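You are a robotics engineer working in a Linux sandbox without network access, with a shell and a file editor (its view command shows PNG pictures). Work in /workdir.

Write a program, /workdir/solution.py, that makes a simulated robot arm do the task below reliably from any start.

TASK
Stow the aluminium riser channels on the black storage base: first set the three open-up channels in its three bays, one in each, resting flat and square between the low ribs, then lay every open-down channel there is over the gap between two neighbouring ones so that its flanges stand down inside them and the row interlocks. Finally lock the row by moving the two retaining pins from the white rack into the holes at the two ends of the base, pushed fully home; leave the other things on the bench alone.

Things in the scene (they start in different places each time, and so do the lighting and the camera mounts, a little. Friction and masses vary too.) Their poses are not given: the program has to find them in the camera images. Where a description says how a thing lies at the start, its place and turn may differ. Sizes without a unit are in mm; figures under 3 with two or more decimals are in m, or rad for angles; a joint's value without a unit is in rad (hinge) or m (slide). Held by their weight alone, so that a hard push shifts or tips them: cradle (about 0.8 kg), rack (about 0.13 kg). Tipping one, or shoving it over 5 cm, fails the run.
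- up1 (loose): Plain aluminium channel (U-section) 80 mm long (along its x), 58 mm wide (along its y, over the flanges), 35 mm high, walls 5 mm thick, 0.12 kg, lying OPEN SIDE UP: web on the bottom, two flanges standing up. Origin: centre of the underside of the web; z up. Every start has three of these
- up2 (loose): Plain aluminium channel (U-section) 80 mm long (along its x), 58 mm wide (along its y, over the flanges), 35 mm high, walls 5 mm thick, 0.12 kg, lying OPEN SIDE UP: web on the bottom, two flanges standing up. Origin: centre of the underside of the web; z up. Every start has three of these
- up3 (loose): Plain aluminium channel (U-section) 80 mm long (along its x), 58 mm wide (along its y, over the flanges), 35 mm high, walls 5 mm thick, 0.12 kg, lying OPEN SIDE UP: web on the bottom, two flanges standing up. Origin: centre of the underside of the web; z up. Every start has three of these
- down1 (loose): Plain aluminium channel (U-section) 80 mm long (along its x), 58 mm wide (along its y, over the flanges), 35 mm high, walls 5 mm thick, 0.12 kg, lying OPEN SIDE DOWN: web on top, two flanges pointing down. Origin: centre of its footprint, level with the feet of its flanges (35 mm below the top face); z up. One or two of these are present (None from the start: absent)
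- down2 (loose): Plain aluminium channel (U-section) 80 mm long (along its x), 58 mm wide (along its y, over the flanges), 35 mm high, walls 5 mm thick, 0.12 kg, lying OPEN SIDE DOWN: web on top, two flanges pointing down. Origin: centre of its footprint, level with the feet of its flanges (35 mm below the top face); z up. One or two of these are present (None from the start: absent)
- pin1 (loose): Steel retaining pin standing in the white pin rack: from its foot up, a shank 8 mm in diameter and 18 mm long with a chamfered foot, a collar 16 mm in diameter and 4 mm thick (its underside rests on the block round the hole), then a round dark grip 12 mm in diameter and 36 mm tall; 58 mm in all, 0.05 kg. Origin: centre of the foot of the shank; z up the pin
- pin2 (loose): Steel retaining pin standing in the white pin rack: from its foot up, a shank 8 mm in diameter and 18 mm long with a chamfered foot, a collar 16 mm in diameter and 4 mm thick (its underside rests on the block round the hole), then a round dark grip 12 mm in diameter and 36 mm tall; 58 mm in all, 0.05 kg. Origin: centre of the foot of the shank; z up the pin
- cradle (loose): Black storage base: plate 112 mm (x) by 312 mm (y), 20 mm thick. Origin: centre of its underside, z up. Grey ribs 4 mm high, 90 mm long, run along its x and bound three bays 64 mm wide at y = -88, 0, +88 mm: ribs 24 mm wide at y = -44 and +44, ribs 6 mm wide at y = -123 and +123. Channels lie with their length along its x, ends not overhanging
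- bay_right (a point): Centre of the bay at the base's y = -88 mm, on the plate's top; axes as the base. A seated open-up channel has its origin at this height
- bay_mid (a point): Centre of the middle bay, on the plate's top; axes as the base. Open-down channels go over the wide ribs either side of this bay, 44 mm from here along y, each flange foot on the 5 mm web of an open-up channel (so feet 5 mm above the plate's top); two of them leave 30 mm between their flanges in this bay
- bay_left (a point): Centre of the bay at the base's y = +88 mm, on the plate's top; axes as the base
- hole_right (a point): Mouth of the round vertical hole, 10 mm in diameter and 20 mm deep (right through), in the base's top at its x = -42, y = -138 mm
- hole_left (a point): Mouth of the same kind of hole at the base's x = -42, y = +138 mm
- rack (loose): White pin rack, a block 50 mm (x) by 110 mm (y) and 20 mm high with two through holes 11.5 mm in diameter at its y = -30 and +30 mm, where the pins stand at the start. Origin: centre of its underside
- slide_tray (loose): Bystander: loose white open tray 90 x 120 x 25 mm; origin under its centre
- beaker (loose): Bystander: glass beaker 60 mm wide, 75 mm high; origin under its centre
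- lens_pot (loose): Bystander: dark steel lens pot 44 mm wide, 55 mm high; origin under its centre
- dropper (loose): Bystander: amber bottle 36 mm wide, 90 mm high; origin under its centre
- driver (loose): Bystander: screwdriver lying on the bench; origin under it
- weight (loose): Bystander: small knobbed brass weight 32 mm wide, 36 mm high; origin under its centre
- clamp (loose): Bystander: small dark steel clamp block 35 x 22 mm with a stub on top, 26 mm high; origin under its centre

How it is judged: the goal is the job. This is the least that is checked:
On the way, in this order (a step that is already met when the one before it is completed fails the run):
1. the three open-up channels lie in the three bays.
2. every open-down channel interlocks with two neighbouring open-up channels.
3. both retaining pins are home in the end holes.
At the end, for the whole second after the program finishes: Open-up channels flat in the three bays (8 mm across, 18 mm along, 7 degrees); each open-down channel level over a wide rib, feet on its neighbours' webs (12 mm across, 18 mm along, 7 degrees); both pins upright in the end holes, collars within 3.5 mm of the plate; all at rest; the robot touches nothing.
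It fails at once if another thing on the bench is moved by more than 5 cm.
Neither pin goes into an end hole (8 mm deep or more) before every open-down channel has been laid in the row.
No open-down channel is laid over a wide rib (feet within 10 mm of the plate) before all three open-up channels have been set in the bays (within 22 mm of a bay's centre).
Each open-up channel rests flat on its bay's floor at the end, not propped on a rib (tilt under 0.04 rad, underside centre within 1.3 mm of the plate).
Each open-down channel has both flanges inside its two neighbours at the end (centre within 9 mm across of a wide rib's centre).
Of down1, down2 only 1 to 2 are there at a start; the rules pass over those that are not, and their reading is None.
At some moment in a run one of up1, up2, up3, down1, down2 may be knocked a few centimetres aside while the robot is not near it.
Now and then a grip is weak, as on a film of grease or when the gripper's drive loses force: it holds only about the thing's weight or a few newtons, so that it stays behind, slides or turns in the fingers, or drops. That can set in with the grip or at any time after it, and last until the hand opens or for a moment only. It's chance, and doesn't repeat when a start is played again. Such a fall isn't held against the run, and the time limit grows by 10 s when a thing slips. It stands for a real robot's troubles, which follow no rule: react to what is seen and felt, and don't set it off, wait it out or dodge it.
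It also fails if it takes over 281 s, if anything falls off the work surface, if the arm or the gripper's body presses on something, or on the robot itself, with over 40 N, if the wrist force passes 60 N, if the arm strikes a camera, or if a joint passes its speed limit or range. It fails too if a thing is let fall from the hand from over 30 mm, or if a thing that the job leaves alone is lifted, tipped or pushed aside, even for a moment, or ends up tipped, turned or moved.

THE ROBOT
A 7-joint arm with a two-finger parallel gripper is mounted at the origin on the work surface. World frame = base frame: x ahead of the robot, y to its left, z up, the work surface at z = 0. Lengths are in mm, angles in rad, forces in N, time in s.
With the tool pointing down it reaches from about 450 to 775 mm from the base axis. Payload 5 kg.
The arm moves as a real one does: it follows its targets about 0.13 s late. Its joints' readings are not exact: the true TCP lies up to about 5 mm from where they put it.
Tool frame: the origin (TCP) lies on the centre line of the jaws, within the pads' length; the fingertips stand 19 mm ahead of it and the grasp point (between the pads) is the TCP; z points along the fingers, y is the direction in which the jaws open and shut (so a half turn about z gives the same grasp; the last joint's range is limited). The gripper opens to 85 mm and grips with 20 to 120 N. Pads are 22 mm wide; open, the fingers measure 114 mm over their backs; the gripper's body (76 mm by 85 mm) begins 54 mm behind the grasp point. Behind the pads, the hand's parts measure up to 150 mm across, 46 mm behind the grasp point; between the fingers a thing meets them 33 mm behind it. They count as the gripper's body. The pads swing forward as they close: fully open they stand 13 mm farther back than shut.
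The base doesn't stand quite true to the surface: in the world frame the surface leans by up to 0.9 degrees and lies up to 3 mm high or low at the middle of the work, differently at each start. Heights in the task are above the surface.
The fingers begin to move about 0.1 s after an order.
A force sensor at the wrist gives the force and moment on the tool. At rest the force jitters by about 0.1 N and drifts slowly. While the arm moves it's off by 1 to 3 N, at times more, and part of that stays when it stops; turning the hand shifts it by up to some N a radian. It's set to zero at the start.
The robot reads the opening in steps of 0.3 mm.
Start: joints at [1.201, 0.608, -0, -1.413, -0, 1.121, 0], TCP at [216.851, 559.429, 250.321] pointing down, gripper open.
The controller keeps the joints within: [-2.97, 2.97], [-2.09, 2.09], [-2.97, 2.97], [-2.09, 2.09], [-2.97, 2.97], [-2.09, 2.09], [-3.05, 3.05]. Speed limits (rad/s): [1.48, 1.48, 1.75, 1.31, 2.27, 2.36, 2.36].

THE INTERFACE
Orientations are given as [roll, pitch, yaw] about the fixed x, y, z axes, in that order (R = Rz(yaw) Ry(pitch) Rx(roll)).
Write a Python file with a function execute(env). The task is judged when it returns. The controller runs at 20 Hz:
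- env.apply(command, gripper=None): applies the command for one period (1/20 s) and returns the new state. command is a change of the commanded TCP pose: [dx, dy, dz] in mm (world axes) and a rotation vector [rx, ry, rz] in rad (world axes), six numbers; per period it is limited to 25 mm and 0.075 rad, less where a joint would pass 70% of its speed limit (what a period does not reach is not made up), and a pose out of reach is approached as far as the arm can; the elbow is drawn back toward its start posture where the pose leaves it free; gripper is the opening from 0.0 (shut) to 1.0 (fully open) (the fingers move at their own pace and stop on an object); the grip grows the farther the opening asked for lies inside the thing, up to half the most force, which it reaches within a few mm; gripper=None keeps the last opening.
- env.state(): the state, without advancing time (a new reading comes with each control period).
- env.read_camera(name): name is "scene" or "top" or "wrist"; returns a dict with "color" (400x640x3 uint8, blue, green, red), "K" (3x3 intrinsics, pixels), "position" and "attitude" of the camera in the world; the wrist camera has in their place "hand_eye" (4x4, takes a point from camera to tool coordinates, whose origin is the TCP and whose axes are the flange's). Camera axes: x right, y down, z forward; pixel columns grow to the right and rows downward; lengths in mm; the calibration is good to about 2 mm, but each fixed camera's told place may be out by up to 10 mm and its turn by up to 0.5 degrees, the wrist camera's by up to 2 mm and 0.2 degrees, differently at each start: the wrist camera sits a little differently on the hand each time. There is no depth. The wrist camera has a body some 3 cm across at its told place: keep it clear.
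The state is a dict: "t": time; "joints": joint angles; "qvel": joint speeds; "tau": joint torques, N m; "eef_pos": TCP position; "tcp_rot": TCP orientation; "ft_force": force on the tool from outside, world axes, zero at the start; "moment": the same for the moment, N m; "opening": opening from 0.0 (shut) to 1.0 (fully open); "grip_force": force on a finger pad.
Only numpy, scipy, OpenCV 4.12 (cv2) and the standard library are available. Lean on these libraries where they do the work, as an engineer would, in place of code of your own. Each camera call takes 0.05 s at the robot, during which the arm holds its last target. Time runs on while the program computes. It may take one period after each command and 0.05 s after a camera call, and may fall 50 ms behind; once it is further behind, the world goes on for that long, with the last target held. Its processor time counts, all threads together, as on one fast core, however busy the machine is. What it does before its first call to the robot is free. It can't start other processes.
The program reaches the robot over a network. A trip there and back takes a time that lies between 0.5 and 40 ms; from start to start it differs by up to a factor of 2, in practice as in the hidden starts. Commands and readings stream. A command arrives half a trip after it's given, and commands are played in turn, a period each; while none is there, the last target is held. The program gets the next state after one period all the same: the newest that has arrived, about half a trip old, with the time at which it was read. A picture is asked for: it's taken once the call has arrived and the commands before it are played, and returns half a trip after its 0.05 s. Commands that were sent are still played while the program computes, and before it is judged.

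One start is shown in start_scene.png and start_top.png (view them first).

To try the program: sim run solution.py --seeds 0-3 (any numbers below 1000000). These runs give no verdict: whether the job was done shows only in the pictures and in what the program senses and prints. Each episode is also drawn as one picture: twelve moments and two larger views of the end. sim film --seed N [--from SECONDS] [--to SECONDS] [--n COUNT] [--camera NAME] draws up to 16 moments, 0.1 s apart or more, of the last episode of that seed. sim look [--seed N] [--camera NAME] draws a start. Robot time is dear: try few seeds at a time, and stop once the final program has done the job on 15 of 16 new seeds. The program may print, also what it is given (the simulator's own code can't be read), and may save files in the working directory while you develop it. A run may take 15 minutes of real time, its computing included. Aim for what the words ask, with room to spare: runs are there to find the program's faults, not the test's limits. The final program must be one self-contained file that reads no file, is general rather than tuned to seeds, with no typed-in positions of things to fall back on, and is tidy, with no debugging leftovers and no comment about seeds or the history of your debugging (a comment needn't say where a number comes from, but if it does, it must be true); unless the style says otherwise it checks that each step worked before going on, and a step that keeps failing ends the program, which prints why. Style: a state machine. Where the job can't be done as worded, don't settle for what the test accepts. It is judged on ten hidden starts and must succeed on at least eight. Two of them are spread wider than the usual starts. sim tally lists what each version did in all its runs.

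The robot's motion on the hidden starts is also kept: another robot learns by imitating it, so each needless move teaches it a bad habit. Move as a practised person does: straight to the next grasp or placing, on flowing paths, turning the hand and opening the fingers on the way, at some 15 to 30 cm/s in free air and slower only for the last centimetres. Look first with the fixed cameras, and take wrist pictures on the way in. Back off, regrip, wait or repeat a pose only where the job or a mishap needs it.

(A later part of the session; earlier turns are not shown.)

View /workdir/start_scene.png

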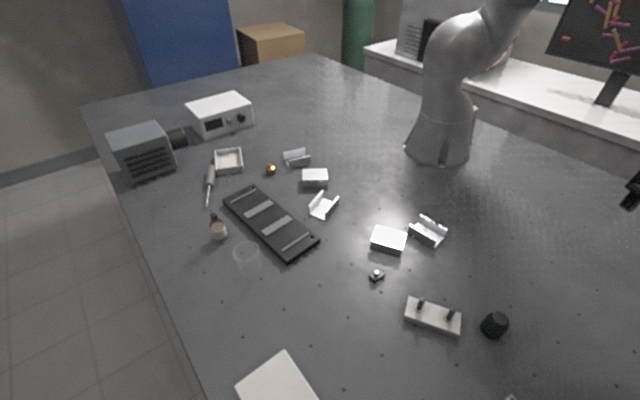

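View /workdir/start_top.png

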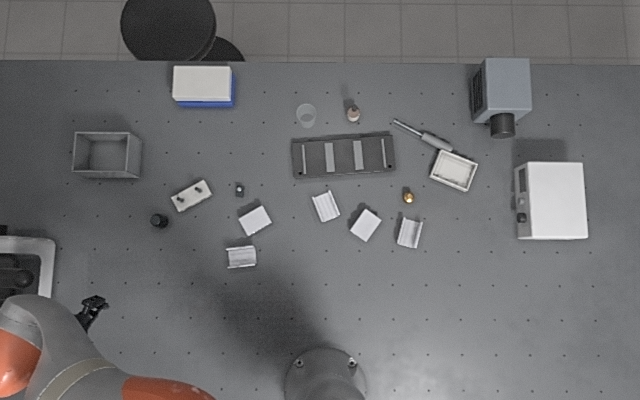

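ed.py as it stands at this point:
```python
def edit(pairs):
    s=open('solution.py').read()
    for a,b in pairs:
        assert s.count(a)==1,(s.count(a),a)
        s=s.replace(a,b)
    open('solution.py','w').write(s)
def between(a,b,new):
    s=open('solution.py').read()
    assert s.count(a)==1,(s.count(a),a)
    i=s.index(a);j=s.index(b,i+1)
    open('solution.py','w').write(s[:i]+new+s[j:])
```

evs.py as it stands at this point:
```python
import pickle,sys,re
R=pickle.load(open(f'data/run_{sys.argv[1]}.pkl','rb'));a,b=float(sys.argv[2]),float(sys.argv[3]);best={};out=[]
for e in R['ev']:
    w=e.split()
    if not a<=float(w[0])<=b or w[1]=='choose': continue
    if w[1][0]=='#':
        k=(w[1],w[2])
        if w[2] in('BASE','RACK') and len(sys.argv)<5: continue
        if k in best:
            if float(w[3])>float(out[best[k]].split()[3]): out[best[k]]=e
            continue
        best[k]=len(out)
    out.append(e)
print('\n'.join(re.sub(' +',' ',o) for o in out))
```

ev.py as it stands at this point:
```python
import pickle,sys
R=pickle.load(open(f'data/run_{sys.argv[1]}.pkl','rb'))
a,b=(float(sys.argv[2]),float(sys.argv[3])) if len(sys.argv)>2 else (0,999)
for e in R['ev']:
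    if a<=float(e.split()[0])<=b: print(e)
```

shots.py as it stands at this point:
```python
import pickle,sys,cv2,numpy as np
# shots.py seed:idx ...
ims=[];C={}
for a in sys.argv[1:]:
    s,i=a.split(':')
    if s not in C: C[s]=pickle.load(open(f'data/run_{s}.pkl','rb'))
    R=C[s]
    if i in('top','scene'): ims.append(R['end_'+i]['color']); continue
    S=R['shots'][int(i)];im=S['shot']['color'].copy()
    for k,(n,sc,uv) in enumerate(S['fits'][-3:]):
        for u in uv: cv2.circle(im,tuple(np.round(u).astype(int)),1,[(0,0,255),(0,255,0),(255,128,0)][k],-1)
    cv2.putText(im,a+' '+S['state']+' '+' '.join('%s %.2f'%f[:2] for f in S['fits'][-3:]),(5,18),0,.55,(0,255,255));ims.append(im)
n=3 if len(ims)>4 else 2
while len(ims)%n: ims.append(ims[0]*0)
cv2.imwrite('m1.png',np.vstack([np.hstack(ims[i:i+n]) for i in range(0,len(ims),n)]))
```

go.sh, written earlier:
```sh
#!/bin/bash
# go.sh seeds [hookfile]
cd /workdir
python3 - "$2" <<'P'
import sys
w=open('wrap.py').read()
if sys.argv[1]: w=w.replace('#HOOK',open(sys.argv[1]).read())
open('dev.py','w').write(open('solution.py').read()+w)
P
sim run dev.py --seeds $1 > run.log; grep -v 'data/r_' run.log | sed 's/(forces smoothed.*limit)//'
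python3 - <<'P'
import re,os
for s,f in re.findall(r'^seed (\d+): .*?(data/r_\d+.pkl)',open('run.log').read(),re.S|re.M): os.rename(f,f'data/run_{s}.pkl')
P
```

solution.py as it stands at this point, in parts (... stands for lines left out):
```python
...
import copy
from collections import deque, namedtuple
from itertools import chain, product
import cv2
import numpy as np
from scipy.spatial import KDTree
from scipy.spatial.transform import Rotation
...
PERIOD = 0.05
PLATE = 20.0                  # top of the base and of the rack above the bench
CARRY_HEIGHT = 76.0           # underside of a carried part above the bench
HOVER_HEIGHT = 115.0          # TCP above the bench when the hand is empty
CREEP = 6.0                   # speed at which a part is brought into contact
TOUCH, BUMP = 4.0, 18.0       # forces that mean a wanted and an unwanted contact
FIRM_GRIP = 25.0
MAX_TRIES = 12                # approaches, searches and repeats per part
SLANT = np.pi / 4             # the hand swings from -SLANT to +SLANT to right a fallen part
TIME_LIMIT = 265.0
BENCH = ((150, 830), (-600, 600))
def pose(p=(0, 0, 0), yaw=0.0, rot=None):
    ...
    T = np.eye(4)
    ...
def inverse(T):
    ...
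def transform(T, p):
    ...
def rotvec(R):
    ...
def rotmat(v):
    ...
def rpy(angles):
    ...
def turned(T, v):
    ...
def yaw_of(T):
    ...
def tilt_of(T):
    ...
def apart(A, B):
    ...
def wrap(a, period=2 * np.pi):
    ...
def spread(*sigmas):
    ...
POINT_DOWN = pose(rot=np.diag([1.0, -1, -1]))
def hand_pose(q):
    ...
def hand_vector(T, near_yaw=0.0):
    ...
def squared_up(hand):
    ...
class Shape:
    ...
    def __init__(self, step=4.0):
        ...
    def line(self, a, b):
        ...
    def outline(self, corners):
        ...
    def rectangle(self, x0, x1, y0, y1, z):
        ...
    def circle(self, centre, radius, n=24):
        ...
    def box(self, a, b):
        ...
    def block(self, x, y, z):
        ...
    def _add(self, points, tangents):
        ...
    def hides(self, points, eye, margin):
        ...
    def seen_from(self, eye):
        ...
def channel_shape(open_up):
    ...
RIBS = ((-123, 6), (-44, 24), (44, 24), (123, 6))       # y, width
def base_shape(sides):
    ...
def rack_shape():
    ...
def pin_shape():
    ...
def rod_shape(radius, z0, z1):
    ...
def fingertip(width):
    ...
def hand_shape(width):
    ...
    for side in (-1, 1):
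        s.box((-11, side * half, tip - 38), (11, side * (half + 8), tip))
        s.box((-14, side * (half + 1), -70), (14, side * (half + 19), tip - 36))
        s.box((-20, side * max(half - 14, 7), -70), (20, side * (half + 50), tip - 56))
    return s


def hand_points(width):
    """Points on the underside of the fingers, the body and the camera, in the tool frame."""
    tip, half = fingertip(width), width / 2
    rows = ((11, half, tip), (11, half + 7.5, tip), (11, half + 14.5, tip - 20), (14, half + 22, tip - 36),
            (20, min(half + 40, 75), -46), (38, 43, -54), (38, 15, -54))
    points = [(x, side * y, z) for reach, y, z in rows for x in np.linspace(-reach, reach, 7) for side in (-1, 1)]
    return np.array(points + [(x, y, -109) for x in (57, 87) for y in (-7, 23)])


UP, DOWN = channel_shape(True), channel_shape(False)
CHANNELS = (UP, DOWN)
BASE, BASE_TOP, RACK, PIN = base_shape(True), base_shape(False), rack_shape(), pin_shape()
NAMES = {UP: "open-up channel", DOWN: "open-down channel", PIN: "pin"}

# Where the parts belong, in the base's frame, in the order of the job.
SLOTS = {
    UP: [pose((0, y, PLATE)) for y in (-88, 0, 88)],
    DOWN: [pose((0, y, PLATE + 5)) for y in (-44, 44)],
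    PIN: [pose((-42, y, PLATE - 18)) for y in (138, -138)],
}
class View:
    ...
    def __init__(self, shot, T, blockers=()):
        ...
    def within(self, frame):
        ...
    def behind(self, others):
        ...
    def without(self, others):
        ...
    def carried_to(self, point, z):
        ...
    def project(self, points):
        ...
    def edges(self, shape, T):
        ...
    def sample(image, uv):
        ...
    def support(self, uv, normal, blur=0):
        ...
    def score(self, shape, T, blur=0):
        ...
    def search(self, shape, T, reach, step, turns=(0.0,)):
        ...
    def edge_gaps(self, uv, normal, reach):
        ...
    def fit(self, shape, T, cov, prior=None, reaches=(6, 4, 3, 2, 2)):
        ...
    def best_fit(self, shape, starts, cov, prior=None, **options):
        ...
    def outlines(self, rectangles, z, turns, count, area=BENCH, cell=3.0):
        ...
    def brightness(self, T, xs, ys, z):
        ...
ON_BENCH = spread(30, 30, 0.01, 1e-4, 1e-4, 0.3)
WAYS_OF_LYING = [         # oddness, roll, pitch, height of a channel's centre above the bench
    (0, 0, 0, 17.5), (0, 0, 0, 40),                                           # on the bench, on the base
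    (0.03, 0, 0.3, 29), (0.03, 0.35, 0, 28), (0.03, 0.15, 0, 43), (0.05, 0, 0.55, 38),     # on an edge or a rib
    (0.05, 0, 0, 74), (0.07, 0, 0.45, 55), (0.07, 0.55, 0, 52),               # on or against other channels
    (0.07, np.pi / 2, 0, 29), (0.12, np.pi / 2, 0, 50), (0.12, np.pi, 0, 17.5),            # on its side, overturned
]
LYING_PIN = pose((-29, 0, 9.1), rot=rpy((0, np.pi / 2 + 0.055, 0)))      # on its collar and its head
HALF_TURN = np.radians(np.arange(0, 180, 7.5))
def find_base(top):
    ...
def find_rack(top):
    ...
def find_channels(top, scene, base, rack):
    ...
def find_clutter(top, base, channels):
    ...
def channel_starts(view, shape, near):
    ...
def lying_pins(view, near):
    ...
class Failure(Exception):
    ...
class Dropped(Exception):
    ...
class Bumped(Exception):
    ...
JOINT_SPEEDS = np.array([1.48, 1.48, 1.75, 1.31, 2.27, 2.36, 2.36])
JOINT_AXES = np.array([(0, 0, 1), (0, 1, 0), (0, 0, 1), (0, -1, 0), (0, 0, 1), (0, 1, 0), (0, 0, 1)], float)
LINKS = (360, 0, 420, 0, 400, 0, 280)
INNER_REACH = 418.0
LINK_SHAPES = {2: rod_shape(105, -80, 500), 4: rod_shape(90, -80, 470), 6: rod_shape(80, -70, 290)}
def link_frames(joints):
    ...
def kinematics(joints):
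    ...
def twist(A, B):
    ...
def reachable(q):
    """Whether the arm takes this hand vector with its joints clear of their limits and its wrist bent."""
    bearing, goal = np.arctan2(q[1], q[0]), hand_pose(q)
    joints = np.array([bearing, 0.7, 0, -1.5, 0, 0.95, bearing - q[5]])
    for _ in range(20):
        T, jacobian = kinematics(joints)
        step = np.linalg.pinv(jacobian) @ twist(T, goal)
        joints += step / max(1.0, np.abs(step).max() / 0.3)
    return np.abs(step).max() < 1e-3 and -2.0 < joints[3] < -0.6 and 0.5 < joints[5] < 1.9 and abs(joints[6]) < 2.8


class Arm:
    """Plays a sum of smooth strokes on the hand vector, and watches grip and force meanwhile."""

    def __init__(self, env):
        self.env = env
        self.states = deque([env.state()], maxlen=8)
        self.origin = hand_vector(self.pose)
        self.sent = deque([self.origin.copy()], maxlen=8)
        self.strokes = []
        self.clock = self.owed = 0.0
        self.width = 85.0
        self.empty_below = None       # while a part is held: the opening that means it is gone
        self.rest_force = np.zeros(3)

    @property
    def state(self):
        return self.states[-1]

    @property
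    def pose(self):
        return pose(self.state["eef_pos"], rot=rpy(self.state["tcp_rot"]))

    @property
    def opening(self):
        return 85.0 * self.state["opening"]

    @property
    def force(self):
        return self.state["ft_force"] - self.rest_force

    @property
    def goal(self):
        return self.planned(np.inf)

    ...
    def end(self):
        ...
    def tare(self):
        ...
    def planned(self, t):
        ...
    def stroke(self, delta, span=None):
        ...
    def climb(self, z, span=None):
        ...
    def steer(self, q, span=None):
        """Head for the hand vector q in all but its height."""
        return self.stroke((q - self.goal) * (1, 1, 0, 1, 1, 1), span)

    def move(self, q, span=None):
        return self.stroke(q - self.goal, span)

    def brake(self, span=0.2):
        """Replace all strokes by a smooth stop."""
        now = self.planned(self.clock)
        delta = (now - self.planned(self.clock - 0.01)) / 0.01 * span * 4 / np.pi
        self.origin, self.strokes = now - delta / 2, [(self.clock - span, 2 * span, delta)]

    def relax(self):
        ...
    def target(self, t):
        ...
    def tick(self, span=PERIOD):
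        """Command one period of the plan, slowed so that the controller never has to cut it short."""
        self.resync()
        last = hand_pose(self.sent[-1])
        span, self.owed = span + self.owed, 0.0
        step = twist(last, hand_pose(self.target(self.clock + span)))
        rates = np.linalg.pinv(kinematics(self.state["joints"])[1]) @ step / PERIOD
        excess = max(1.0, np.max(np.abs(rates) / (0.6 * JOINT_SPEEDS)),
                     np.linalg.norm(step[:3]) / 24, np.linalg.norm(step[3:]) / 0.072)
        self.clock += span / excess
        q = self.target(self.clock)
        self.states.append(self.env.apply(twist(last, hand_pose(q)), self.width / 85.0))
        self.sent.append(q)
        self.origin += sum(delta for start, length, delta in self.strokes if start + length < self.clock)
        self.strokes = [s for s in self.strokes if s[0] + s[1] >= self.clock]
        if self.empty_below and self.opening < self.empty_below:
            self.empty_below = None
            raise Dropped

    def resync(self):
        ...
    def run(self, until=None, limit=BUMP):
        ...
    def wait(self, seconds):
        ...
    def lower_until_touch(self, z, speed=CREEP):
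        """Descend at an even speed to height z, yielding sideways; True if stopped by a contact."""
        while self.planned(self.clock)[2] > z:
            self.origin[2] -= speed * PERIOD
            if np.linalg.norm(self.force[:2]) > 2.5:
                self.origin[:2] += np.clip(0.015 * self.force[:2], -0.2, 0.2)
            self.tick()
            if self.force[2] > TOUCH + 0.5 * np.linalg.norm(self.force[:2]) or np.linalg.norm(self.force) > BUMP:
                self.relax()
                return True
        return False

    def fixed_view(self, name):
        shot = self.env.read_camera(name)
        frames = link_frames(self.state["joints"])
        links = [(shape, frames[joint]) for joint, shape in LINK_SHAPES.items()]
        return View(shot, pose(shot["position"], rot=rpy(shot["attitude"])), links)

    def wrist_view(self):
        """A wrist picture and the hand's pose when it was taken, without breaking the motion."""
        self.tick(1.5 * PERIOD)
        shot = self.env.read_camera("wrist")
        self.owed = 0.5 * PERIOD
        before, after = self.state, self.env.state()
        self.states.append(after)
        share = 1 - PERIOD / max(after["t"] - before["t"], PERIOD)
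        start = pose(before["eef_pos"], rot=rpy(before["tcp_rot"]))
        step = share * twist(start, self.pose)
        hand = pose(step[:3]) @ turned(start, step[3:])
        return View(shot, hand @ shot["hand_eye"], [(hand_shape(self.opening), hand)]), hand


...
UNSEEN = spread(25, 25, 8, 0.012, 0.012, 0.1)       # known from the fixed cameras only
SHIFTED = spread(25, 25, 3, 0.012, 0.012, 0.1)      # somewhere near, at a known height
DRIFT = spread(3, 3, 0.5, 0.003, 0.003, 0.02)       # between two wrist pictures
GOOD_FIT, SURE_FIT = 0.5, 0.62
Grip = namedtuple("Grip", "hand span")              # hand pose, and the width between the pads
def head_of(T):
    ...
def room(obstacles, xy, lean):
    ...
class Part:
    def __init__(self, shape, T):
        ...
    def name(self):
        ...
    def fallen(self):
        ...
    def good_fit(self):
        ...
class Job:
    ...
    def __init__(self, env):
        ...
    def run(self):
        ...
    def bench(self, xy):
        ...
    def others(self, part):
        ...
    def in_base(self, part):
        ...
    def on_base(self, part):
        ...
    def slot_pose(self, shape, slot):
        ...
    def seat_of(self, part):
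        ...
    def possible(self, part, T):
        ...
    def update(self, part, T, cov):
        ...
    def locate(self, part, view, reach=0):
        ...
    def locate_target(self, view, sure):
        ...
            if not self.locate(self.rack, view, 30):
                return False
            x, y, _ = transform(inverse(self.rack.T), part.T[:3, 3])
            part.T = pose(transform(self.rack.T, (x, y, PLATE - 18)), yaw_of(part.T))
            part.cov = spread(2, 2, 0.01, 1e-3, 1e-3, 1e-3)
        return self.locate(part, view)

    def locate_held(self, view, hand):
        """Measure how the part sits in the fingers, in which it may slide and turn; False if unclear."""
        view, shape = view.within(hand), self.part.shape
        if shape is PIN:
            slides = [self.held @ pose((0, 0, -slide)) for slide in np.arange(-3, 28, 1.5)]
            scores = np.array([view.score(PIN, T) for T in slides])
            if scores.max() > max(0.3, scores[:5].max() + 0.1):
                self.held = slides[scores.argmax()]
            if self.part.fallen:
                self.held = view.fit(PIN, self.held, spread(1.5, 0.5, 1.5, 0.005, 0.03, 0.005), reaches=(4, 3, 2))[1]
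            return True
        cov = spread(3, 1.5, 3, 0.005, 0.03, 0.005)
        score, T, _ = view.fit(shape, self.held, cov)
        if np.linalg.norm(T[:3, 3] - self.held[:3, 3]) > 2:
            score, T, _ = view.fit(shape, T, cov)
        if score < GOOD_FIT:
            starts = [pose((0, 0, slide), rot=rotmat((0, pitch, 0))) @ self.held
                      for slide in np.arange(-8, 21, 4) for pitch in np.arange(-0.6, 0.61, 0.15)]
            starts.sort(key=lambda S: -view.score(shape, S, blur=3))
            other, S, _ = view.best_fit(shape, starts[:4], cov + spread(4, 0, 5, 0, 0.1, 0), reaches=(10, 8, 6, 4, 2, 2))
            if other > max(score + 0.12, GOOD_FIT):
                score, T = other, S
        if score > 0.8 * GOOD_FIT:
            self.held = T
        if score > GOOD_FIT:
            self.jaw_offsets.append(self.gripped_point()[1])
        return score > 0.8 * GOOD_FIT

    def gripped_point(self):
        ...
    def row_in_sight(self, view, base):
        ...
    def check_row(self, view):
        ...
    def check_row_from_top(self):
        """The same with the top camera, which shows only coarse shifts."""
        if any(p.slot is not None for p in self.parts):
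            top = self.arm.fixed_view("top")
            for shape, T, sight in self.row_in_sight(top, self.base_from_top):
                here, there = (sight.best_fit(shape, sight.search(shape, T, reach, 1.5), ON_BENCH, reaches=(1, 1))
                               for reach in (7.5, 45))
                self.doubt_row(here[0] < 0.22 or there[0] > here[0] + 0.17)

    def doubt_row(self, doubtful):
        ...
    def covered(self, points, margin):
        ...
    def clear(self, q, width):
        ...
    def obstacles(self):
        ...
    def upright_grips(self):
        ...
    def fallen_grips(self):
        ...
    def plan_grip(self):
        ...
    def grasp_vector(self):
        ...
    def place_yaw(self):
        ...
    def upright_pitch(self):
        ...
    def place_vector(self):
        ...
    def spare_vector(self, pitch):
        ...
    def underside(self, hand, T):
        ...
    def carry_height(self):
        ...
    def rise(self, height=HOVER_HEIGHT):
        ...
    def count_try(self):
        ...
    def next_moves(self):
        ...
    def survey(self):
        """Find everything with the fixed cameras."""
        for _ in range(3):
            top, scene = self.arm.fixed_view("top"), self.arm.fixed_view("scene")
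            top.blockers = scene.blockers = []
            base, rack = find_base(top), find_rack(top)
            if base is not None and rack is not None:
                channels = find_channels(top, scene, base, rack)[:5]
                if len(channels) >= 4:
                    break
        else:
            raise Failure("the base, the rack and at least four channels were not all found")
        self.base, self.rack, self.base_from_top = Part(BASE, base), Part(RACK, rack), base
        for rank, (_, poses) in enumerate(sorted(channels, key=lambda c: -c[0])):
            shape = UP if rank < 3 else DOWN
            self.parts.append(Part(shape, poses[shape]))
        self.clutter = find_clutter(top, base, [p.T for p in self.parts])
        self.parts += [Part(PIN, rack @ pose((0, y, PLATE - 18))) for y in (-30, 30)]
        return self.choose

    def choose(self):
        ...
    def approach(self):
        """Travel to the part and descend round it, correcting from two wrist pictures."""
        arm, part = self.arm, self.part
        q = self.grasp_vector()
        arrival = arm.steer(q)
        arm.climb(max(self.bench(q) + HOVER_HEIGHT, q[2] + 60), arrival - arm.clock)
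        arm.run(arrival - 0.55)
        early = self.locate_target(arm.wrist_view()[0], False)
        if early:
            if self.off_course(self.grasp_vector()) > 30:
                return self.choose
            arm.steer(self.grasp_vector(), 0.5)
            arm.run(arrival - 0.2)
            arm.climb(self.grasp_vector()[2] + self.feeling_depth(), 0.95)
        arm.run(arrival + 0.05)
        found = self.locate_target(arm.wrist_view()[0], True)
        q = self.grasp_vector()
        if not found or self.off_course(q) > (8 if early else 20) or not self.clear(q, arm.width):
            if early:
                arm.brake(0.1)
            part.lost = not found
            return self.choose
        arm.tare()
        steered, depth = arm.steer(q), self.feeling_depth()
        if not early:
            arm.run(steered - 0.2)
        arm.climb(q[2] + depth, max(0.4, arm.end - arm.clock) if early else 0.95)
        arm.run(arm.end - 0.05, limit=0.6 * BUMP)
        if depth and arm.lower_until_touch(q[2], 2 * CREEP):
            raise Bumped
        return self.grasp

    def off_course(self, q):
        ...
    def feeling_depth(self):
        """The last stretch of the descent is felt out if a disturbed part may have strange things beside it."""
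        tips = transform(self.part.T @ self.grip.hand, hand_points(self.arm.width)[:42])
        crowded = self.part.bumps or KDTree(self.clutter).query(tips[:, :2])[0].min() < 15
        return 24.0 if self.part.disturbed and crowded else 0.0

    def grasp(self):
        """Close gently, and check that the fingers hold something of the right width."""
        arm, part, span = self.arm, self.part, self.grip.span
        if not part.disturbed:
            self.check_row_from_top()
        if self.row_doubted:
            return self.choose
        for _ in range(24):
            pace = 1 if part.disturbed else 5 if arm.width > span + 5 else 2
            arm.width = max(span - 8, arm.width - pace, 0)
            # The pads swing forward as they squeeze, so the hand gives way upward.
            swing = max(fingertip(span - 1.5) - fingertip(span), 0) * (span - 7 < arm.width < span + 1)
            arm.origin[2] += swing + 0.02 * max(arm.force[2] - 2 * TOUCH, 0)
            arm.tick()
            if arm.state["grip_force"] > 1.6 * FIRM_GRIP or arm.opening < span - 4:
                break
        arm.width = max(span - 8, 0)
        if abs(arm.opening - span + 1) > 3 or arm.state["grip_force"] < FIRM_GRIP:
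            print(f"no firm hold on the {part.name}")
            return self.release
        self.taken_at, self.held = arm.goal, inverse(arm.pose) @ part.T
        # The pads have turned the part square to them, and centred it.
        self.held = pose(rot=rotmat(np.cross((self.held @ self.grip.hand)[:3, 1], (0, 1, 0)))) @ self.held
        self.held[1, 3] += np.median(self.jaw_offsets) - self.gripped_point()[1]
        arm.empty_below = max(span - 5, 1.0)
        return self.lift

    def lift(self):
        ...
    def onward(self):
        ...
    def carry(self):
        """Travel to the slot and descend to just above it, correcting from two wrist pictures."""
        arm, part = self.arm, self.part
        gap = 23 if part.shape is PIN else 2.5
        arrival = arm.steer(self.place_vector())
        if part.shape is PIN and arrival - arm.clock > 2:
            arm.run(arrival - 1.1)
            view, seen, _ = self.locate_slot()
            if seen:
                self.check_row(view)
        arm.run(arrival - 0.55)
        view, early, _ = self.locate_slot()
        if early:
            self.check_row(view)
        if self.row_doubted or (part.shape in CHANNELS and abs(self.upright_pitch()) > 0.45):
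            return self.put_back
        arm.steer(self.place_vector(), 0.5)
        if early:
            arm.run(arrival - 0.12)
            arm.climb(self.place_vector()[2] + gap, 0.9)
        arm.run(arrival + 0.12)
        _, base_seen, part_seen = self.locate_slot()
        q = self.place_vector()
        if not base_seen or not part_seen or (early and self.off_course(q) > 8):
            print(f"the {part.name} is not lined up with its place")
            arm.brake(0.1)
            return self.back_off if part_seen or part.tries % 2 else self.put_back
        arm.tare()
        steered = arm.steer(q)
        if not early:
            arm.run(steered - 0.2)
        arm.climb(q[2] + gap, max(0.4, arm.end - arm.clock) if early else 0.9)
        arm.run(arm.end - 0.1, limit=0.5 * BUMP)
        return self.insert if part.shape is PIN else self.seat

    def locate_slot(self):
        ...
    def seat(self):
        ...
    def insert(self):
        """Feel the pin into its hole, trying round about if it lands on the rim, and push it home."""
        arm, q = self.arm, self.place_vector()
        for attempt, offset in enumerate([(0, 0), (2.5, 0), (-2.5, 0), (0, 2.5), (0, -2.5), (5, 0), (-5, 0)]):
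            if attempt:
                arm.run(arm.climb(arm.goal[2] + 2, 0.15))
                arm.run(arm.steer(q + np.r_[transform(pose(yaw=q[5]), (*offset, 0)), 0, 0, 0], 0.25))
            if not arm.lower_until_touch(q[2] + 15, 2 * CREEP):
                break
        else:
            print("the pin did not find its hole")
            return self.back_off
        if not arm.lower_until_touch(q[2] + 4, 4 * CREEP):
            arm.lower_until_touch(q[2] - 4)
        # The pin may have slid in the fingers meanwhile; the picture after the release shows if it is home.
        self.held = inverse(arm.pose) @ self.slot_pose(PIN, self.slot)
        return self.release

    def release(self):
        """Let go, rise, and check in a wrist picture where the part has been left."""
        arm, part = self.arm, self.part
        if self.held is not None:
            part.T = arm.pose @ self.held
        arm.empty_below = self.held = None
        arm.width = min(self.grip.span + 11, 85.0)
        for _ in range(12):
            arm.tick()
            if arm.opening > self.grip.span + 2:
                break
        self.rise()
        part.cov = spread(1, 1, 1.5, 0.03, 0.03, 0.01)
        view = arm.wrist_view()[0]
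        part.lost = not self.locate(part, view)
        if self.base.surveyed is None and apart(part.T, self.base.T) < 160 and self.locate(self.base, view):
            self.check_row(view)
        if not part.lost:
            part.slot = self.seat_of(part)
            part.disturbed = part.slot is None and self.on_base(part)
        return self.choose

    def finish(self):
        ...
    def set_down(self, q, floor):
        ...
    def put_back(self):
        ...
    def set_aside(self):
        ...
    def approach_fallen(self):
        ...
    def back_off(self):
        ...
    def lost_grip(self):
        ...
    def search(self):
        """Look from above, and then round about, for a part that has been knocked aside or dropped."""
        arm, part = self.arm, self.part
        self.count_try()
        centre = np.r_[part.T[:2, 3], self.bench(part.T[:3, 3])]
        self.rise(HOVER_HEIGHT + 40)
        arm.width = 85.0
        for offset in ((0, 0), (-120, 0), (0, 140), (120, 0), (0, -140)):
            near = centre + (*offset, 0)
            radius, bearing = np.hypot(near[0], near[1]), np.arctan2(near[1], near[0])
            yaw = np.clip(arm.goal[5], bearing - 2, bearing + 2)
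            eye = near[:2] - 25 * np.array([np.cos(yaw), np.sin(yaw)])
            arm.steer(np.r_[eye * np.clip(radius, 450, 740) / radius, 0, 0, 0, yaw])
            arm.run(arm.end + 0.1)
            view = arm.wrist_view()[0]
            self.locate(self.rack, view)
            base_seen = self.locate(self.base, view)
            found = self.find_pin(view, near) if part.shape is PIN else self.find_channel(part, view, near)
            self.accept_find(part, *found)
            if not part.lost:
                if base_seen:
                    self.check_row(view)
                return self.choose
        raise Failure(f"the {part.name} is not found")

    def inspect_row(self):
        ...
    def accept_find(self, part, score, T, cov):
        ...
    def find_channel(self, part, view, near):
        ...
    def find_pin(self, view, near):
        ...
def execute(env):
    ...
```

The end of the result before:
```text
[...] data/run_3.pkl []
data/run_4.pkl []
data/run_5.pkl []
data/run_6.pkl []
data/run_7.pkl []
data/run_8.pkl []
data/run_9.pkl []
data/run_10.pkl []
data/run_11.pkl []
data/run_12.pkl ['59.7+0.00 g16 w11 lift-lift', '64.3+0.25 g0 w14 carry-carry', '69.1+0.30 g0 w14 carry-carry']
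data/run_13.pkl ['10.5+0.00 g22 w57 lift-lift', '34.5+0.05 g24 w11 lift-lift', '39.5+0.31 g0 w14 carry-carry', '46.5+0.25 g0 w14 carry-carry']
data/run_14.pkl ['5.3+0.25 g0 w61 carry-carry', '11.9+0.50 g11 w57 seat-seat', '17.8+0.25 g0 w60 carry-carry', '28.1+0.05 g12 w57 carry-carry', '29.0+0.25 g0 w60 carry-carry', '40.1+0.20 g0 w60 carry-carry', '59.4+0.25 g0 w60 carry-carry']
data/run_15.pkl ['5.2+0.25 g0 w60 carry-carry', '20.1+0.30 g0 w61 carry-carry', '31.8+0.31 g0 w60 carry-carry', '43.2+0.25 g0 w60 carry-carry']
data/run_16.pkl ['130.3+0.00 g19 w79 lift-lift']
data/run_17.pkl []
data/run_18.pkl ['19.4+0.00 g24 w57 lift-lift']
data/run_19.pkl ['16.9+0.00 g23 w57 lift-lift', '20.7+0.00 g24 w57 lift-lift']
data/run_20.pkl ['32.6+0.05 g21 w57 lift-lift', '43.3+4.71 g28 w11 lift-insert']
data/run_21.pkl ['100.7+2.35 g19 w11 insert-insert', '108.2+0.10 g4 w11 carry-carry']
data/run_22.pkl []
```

```bash
cd /workdir && cp solution.py data/solution_v18.py && python3 - <<'P'
from ed import *
between('def hand_points(width):','UP, DOWN = channel_shape','''def mirrored_rows(*rows):
    """Points along both sides of the hand, from rows of (reach along x, y, z)."""
    return np.array([(x, side * y, z) for reach, y, z in rows
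                     for x in np.linspace(-reach, reach, 7) for side in (-1, 1)])


def finger_points(width):
    """Points on the underside of the fingers, in the tool frame."""
    tip, half = fingertip(width), width / 2
    return mirrored_rows((11, half, tip), (11, half + 7.5, tip), (11, half + 14.5, tip - 20))


def hand_points(width):
    """The same with the linkage, the body and the camera."""
    linkage = mirrored_rows((14, width / 2 + 22, fingertip(width) - 36), (20, min(width / 2 + 40, 75), -46))
    body = mirrored_rows((38, 43, -54), (38, 15, -54))
    return np.vstack([finger_points(width), linkage, body, list(product((57, 87), (-7, 23), [-109]))])


''')
edit([
('hand_points(self.arm.width)[:42])','finger_points(self.arm.width))'),
('''        shot = self.env.read_camera(name)
        frames = link_frames(self.state["joints"])
        links = [(shape, frames[joint]) for joint, shape in LINK_SHAPES.items()]
        return View(shot, pose(shot["position"], rot=rpy(shot["attitude"])), links)
''','''        shot = self.env.read_camera(name)
        return View(shot, pose(shot["position"], rot=rpy(shot["attitude"])))
'''),
('''    @property
    def goal(self):''','''    @property
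    def links(self):
        frames = link_frames(self.state["joints"])
        return [(shape, frames[joint]) for joint, shape in LINK_SHAPES.items()]

    @property
    def goal(self):'''),
('top = self.arm.fixed_view("top")\n            for shape','top = self.arm.fixed_view("top").behind(self.arm.links)\n            for shape'),
('            top.blockers = scene.blockers = []\n',''),
('''    def brake(self, span=0.2):''','''    def nudge(self, offset):
        """Shift the whole plan by a small offset at once."""
        self.origin[:3] += offset

    def brake(self, span=0.2):'''),
('''            self.origin[2] -= speed * PERIOD
            if np.linalg.norm(self.force[:2]) > 2.5:
                self.origin[:2] += np.clip(0.015 * self.force[:2], -0.2, 0.2)
''','''            self.nudge((0, 0, -PERIOD * (min(speed, 1.5 * CREEP) if self.slid else speed)))
            if np.linalg.norm(self.force[:2]) > 2.5:
                self.nudge((*np.clip(0.015 * self.force[:2], -0.2, 0.2), 0))
'''),
('arm.origin[2] += swing + 0.02 * max(arm.force[2] - 2 * TOUCH, 0)','arm.nudge((0, 0, swing + 0.02 * max(arm.force[2] - 2 * TOUCH, 0)))'),
('''        self.rest_force = np.zeros(3)
''','''        self.slid = False             # the grip has been weak and is firm again, maybe on another spot
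        self.rest_force = np.zeros(3)
'''),
('''            self.empty_below = None
            raise Dropped
''','''            self.empty_below = None
            raise Dropped
        recovered = self.states[-2]["grip_force"] < FIRM_GRIP <= self.state["grip_force"]
        self.slid = self.empty_below is not None and (self.slid or recovered)
'''),
('''        if score > GOOD_FIT:
            self.jaw_offsets''','''        if score > GOOD_FIT:
            self.arm.slid = False
            self.jaw_offsets'''),
('''        gap = 23 if part.shape is PIN else 2.5
''',''),
('arm.climb(self.place_vector()[2] + gap, 0.9)','arm.climb(self.place_vector()[2] + self.landing_gap(), 0.9)'),
('''        arm.climb(q[2] + gap, max(0.4, arm.end - arm.clock) if early else 0.9)
        arm.run(arm.end - 0.1, limit=0.5 * BUMP)
        return self.insert if part.shape is PIN else self.seat
''','''        gap = self.landing_gap()
        end = arm.climb(q[2] + gap, max(0.4, arm.end - arm.clock) if early else 0.9)
        while arm.clock < end - 0.11 and self.landing_gap() == gap:
            arm.run(arm.clock + PERIOD, limit=0.5 * BUMP)
        if self.landing_gap() != gap:
            arm.brake(0.1)
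            arm.run(arm.steer(q), limit=0.5 * BUMP)
        return self.insert if part.shape is PIN else self.seat

    def landing_gap(self):
        """Height above its seat from which the part is felt in; greater if it may have slid down in the fingers."""
        return (23 if self.part.shape is PIN else 2.5) + 12 * self.arm.slid
'''),
('arm.lower_until_touch(q[2] + 4, 4 * CREEP)','arm.lower_until_touch(q[2] + 4, 3 * CREEP)'),
('''        found = self.locate_target(arm.wrist_view()[0], True)
        q = self.grasp_vector()
        if not found or''','''        view = arm.wrist_view()[0]
        found = self.locate_target(view, True)
        q = self.grasp_vector()
        if not found or'''),
('''            part.lost = not found
            return self.choose
        arm.tare()''','''            part.lost = not found and not self.relabel(view)
            return self.choose
        arm.tare()'''),
('''    def locate_held(self, view, hand):''','''    def relabel(self, view):
        """If what was surveyed as open side up proves to be open side down, another channel is the reverse."""
        part = self.part
        if part.shape is not UP or part.surveyed is None:
            return False
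        likeliest = next(p for p in self.parts if p.shape is DOWN)
        part.shape = DOWN
        mistaken = self.locate(part, view, 30)
        (likeliest if mistaken else part).shape = UP
        return mistaken

    def locate_held(self, view, hand):'''),
])
P
awk 'length>118{print FILENAME":"FNR": "length": "$0}' solution.py; python3 -m pyflakes solution.py 2>&1 | head; cat hook1.py hook4.py
```

```text
solution.py:568: 121:     """Hand vector for a grasp: without the slight tilts that the pads take up, but leaning out if too near the robot."""
solution.py:959: 121:             other, S, _ = view.best_fit(shape, starts[:4], cov + spread(4, 0, 5, 0, 0.1, 0), reaches=(10, 8, 6, 4, 2, 2))
solution.py:1091: 120:         """Hand vector over a roomy spot nearby, where a fallen part points round the robot, as suits a slanted grip."""
solution.py:1383: 134:         """Bring the hand over the hand vector q and lower the held part to just above the floor; the doubtful last stretch slowly."""
DROP=(PIN,)
# drop each pin once in mid-carry; channels are left where they are only if SKIP
import random
random.seed(time.time_ns())
_st={'at':None,'n':0,'done':set()}
_c=Job.carry
def _carry(s):
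    if s.part.shape in DROP and id(s.part) not in _st['done']:
        _st['done'].add(id(s.part))
        d=s.place_vector()-s.arm.goal
        _st['at']=s.arm.state['t']+random.uniform(.2,1.0)*max(np.linalg.norm(d[:3])/190,.9*abs(d[5])**.5,abs(d[5])/.85)
    return _c(s)
Job.carry=_carry
_ap=_Env.apply
def _apply(s,c,g=None):
    t=_J[0].arm.state['t']
    if _st['at'] and t>_st['at']:
        _st['n']+=1
        if _st['n']==1: print('INJECT drop'); _st['e']=_J[0].arm.empty_below
        if _st['n']<=4: g=(_J[0].grip.span+3)/85
        else: _st['at']=None; _st['n']=0
    return _ap(s,c,g)
_Env.apply=_apply
_sv=Job.survey
def _survey(s):
    r=_sv(s); s.arm.wait(62); return r
Job.survey=_survey
```

```bash
cd /workdir && python3 - <<'P'
from ed import *
edit([
('''        recovered = self.states[-2]["grip_force"] < FIRM_GRIP <= self.state["grip_force"]
        self.slid = self.empty_below is not None and (self.slid or recovered)
''','''
    def record(self, state):
        recovered = self.state["grip_force"] < FIRM_GRIP <= state["grip_force"]
        self.slid = self.empty_below is not None and (self.slid or recovered)
        self.states.append(state)
'''),
('self.states.append(self.env.apply(','self.record(self.env.apply('),
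('self.states.append(after)','self.record(after)'),
('"""Hand vector for a grasp: without the slight tilts that the pads take up, but leaning out if too near the robot."""',
 '"""Hand vector for a grasp: rid of slight tilts, which the pads take up, but leaning out near the robot."""'),
('''            other, S, _ = view.best_fit(shape, starts[:4], cov + spread(4, 0, 5, 0, 0.1, 0), reaches=(10, 8, 6, 4, 2, 2))
''','''            loose = cov + spread(4, 0, 5, 0, 0.1, 0)
            other, S, _ = view.best_fit(shape, starts[:4], loose, reaches=(10, 8, 6, 4, 2, 2))
'''),
('"""Hand vector over a roomy spot nearby, where a fallen part points round the robot, as suits a slanted grip."""',
 '"""Hand vector over a roomy spot nearby; a fallen part is turned so as to suit a slanted grip."""'),
('"""Bring the hand over the hand vector q and lower the held part to just above the floor; the doubtful last stretch slowly."""',
 '"""Go over the hand vector q and lower the part to just above the floor, creeping where that is in doubt."""'),
])
P
cat > hook5.py <<'P'
_sv=Job.survey
def _survey(s):
    r=_sv(s); s.parts[2].shape,s.parts[3].shape=DOWN,UP; s.parts[2],s.parts[3]=s.parts[3],s.parts[2]; return r
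Job.survey=_survey
P
./go.sh 23-24 hook5.py; python3 evs.py 23 0 25 | grep -v held | head -60
```

```text
seed 23: ran (57.08 s, 4.44 s of it while the program computed)
  peaks : {'wrist_N': 18.59, 'joint_speed': 0.65}
  printed:
    16.1 the row looks disturbed
    55.5 all channels are stowed and both pins are home
seed 24: ran (46.42 s, 2.32 s of it while the program computed)
  peaks : {'wrist_N': 16.21, 'joint_speed': 0.62}
  printed:
    44.9 all channels are stowed and both pins are home
seed 23 drawn, picture: /workdir/pics/film_64_23.png
seed 24 drawn, picture: /workdir/pics/film_64_24.png
2 run
0.00 survey
0.00 approach
1.76 #2 UP 0.65 n=153 366.8 437.2 3.8 | -0.3 -0.0 44.1
2.46 #3 UP 0.80 n=120 366.8 437.6 1.9 | -0.3 -0.0 44.4
3.06 grasp
3.36 lift
3.76 carry
7.09 seat
7.39 lower True dz=1.7 F=[-2.4 -0.5 11.4]
7.39 release
8.00 #6 UP 0.71 n=130 700.6 108.9 27.7 | -0.2 0.4 -6.7
8.00 seat 2 -0.1 88.0 22.3 | -0.8 0.7 0.2
8.00 approach
9.03 #7 UP 0.49 n=39 473.8 -24.8 3.6 | 0.0 0.0 13.1
9.69 #8 UP 0.37 n=121 491.2 -20.6 6.3 | 0.0 0.0 12.6
9.69 #8 DOWN 0.80 n=73 496.1 -19.5 6.0 | -0.0 -0.0 12.5
9.69 approach
10.78 #9 UP 0.68 n=147 453.8 218.3 2.8 | 0.1 0.1 17.9
11.44 #10 UP 0.80 n=119 453.8 217.5 3.1 | 0.0 0.0 17.6
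12.04 grasp
12.04 #11 UP 0.55 n=155 701.1 96.5 22.3 | -0.8 0.7 -7.9
12.40 lift
12.80 carry
14.01 #12 UP 0.77 n=84 700.7 108.5 27.7 | -0.4 0.4 -6.6
15.28 seat
15.47 lower True dz=2.8 F=[-3.5 0.5 13. ]
15.47 release
16.09 #14 UP 0.74 n=130 690.2 18.4 28.5 | -0.2 0.6 -6.6
16.09 !! the row looks disturbed
16.09 seat None 0.2 1.7 24.1 | -0.4 0.6 0.2
16.09 inspect_row
16.94 #15 UP 0.80 n=112 690.9 17.8 28.4 | -0.8 0.6 -6.7
16.94 seat 2 -1.8 88.4 19.9 | -0.1 0.9 0.5
16.94 seat 1 -1.6 -3.0 20.0 | -0.6 0.7 -0.2
16.94 approach
19.36 #16 UP 0.71 n=142 487.6 -352.0 9.2 | 0.1 0.1 162.5
20.02 #17 UP 0.73 n=120 487.9 -352.1 8.6 | 0.2 0.1 162.5
20.62 grasp
20.62 #18 UP 0.54 n=156 701.1 96.7 19.9 | -0.1 0.9 -7.6
21.03 lift
21.43 carry
22.84 #19 UP 0.46 n=63 691.2 17.3 28.4 | -0.9 0.3 -6.3
24.02 seat
24.57 lower True dz=0.1 F=[-1.9 -0.1 10.8]
24.57 release
```

```bash
cd /workdir && python3 ev.py 23 2>/dev/null | grep -E 'BASE|held|lower|seat|!!' | head -70; python3 shots.py 23:4 23:5 23:6 23:12 23:13 23:14
```

View /workdir/m1.png

```text
5.83    held 0.69 0.0 0.1 -29.9 | -0.0 0.2 -0.0  d=[ 0.1 -0.1  0.1]
5.83    #4 BASE 0.75 n=157 692.9 19.9 4.3 | 0.6 -0.1 -6.5
5.83    #4 BASE 0.76 n=157 692.9 19.9 4.5 | 0.7 -0.0 -6.4
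6.59    held 0.71 -0.1 0.2 -30.2 | -0.0 0.3 -0.0  d=[-0.2 -0.1  0.3]
6.59    #5 BASE 0.65 n=163 690.1 21.9 4.4 | 0.8 -0.1 -6.8
7.09 seat
7.39    lower True dz=1.7 F=[-2.4 -0.5 11.4]
8.00    #6 BASE 0.63 n=164 690.2 21.9 4.4 | 0.7 -0.3 -6.9
8.00    seat 2 -0.1 88.0 22.3 | -0.8 0.7 0.2
14.01    held 0.65 0.2 0.2 -29.1 | -0.0 0.0 -0.0  d=[ 0.2 -0.1 -0.6]
14.01    #12 BASE 0.69 n=149 693.1 21.0 4.8 | 0.5 -0.2 -6.8
14.78    held 0.68 0.1 0.3 -29.0 | -0.0 0.1 -0.0  d=[-0.  -0.1 -0.1]
14.78    #13 BASE 0.58 n=219 690.4 18.6 4.9 | 0.4 -0.1 -6.7
15.28 seat
15.47    lower True dz=2.8 F=[-3.5  0.5 13. ]
16.09    #14 BASE 0.66 n=222 689.8 16.9 4.4 | 0.3 0.0 -6.9
16.09 !! the row looks disturbed
16.09    seat None 0.2 1.7 24.1 | -0.4 0.6 0.2
16.94    #15 BASE 0.59 n=241 690.7 18.5 4.2 | 0.2 0.0 -6.7
16.94    #15 BASE 0.79 n=232 692.9 20.5 8.3 | -0.2 -0.1 -6.5
16.94    seat 2 -1.8 88.4 19.9 | -0.1 0.9 0.5
16.94    seat 1 -1.6 -3.0 20.0 | -0.6 0.7 -0.2
22.84    held 0.74 0.1 0.3 -29.1 | 0.0 0.1 180.0  d=[ 0.2 -0.1 -0.7]
22.84    #19 BASE 0.75 n=109 693.4 20.3 8.4 | -0.3 -0.2 -6.4
23.57    held 0.73 0.2 0.2 -29.0 | 0.0 0.1 180.0  d=[ 0.   0.  -0.1]
23.57    #20 BASE 0.77 n=127 691.5 20.5 8.0 | -0.3 -0.2 -6.8
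24.02 seat
24.57    lower True dz=0.1 F=[-1.9 -0.1 10.8]
25.18    #21 BASE 0.73 n=140 693.3 20.4 8.2 | -0.3 -0.3 -6.6
25.18    seat 0 -2.2 -88.3 19.8 | 0.0 -0.7 179.8
28.61    held 0.61 0.3 0.2 -29.6 | -0.0 -0.4 -0.0  d=[ 0.3  0.  -0.1]
28.61    #25 BASE 0.78 n=90 694.2 20.0 8.2 | -0.3 -0.4 -6.7
29.48    held 0.59 -0.2 0.1 -30.0 | -0.0 -0.0 -0.0  d=[-0.4  0.2  0.4]
29.48    #26 BASE 0.74 n=152 691.1 20.6 8.2 | -0.4 -0.3 -6.7
29.98 seat
30.63    lower True dz=-0.7 F=[-1.2 -0.1  5.2]
31.25    #27 BASE 0.75 n=139 691.1 20.8 8.9 | -0.5 -0.3 -6.8
31.25    seat 0 -0.3 -43.9 24.3 | 0.4 0.7 0.2
35.58    held 0.58 0.2 0.3 -30.0 | -0.0 -0.3 -0.0  d=[ 0.3 -0.   0.3]
35.58    #31 BASE 0.75 n=93 693.9 20.4 8.8 | -0.5 -0.3 -6.6
36.40    held 0.57 -0.0 0.3 -30.6 | -0.0 -0.1 0.0  d=[-0.2  0.   0.5]
36.40    #32 BASE 0.73 n=140 690.8 21.0 8.6 | -0.4 -0.4 -6.6
36.85 seat
37.65    lower True dz=-1.5 F=[-1.5  0.6  5. ]
38.26    #33 BASE 0.72 n=131 690.8 21.1 8.7 | -0.4 -0.4 -6.7
38.26    seat 1 -0.0 44.0 23.8 | 0.6 0.4 0.3
41.76    held 0.28 -0.0 0.3 -46.1 | -0.0 0.0 -35.3  d=[0. 0. 0.]
41.76    #37 BASE 0.78 n=115 694.7 19.9 8.7 | -0.4 -0.3 -6.5
42.58    held 0.23 -0.0 0.3 -46.1 | -0.0 0.0 -35.3  d=[0. 0. 0.]
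42.58    #38 BASE 0.80 n=110 693.6 19.7 8.8 | -0.5 -0.2 -6.6
43.79    lower False dz=16.1 F=[-0.3  0.  -0.8]
44.39    lower False dz=6.1 F=[-0.7  0.1 -0.6]
45.14    lower True dz=0.1 F=[-2.3 -0.   7.1]
45.75    #39 BASE 0.76 n=87 693.2 19.8 8.9 | -0.5 -0.3 -6.6
45.75    seat 0 -41.4 137.2 1.7 | 0.2 -0.1 -0.0
50.75    held 0.35 -0.0 0.3 -46.1 | 0.0 0.0 10.2  d=[0. 0. 0.]
50.75    #43 BASE 0.59 n=69 692.7 21.1 8.8 | -0.5 -0.2 -6.4
51.39    held 0.17 -0.0 0.3 -46.1 | 0.0 0.0 10.2  d=[0. 0. 0.]
51.39    #44 BASE 0.73 n=104 694.0 19.1 8.4 | -0.3 -0.2 -6.7
52.19    held 0.11 -0.0 0.3 -46.1 | 0.0 0.0 10.2  d=[0. 0. 0.]
52.19    #45 BASE 0.81 n=86 694.4 21.3 8.3 | -0.2 -0.2 -6.5
53.34    lower False dz=16.1 F=[ 0.3  0.9 -0.8]
53.94    lower False dz=6.1 F=[-0.   0.5 -0.9]
54.59    lower True dz=0.7 F=[-2.   0.8  7.4]
55.20    #46 BASE 0.82 n=72 694.8 21.3 8.3 | -0.1 -0.2 -6.5
55.20    seat 1 -42.3 -136.6 1.7 | 0.1 -0.3 0.0
55.55 !! all channels are stowed and both pins are home
```

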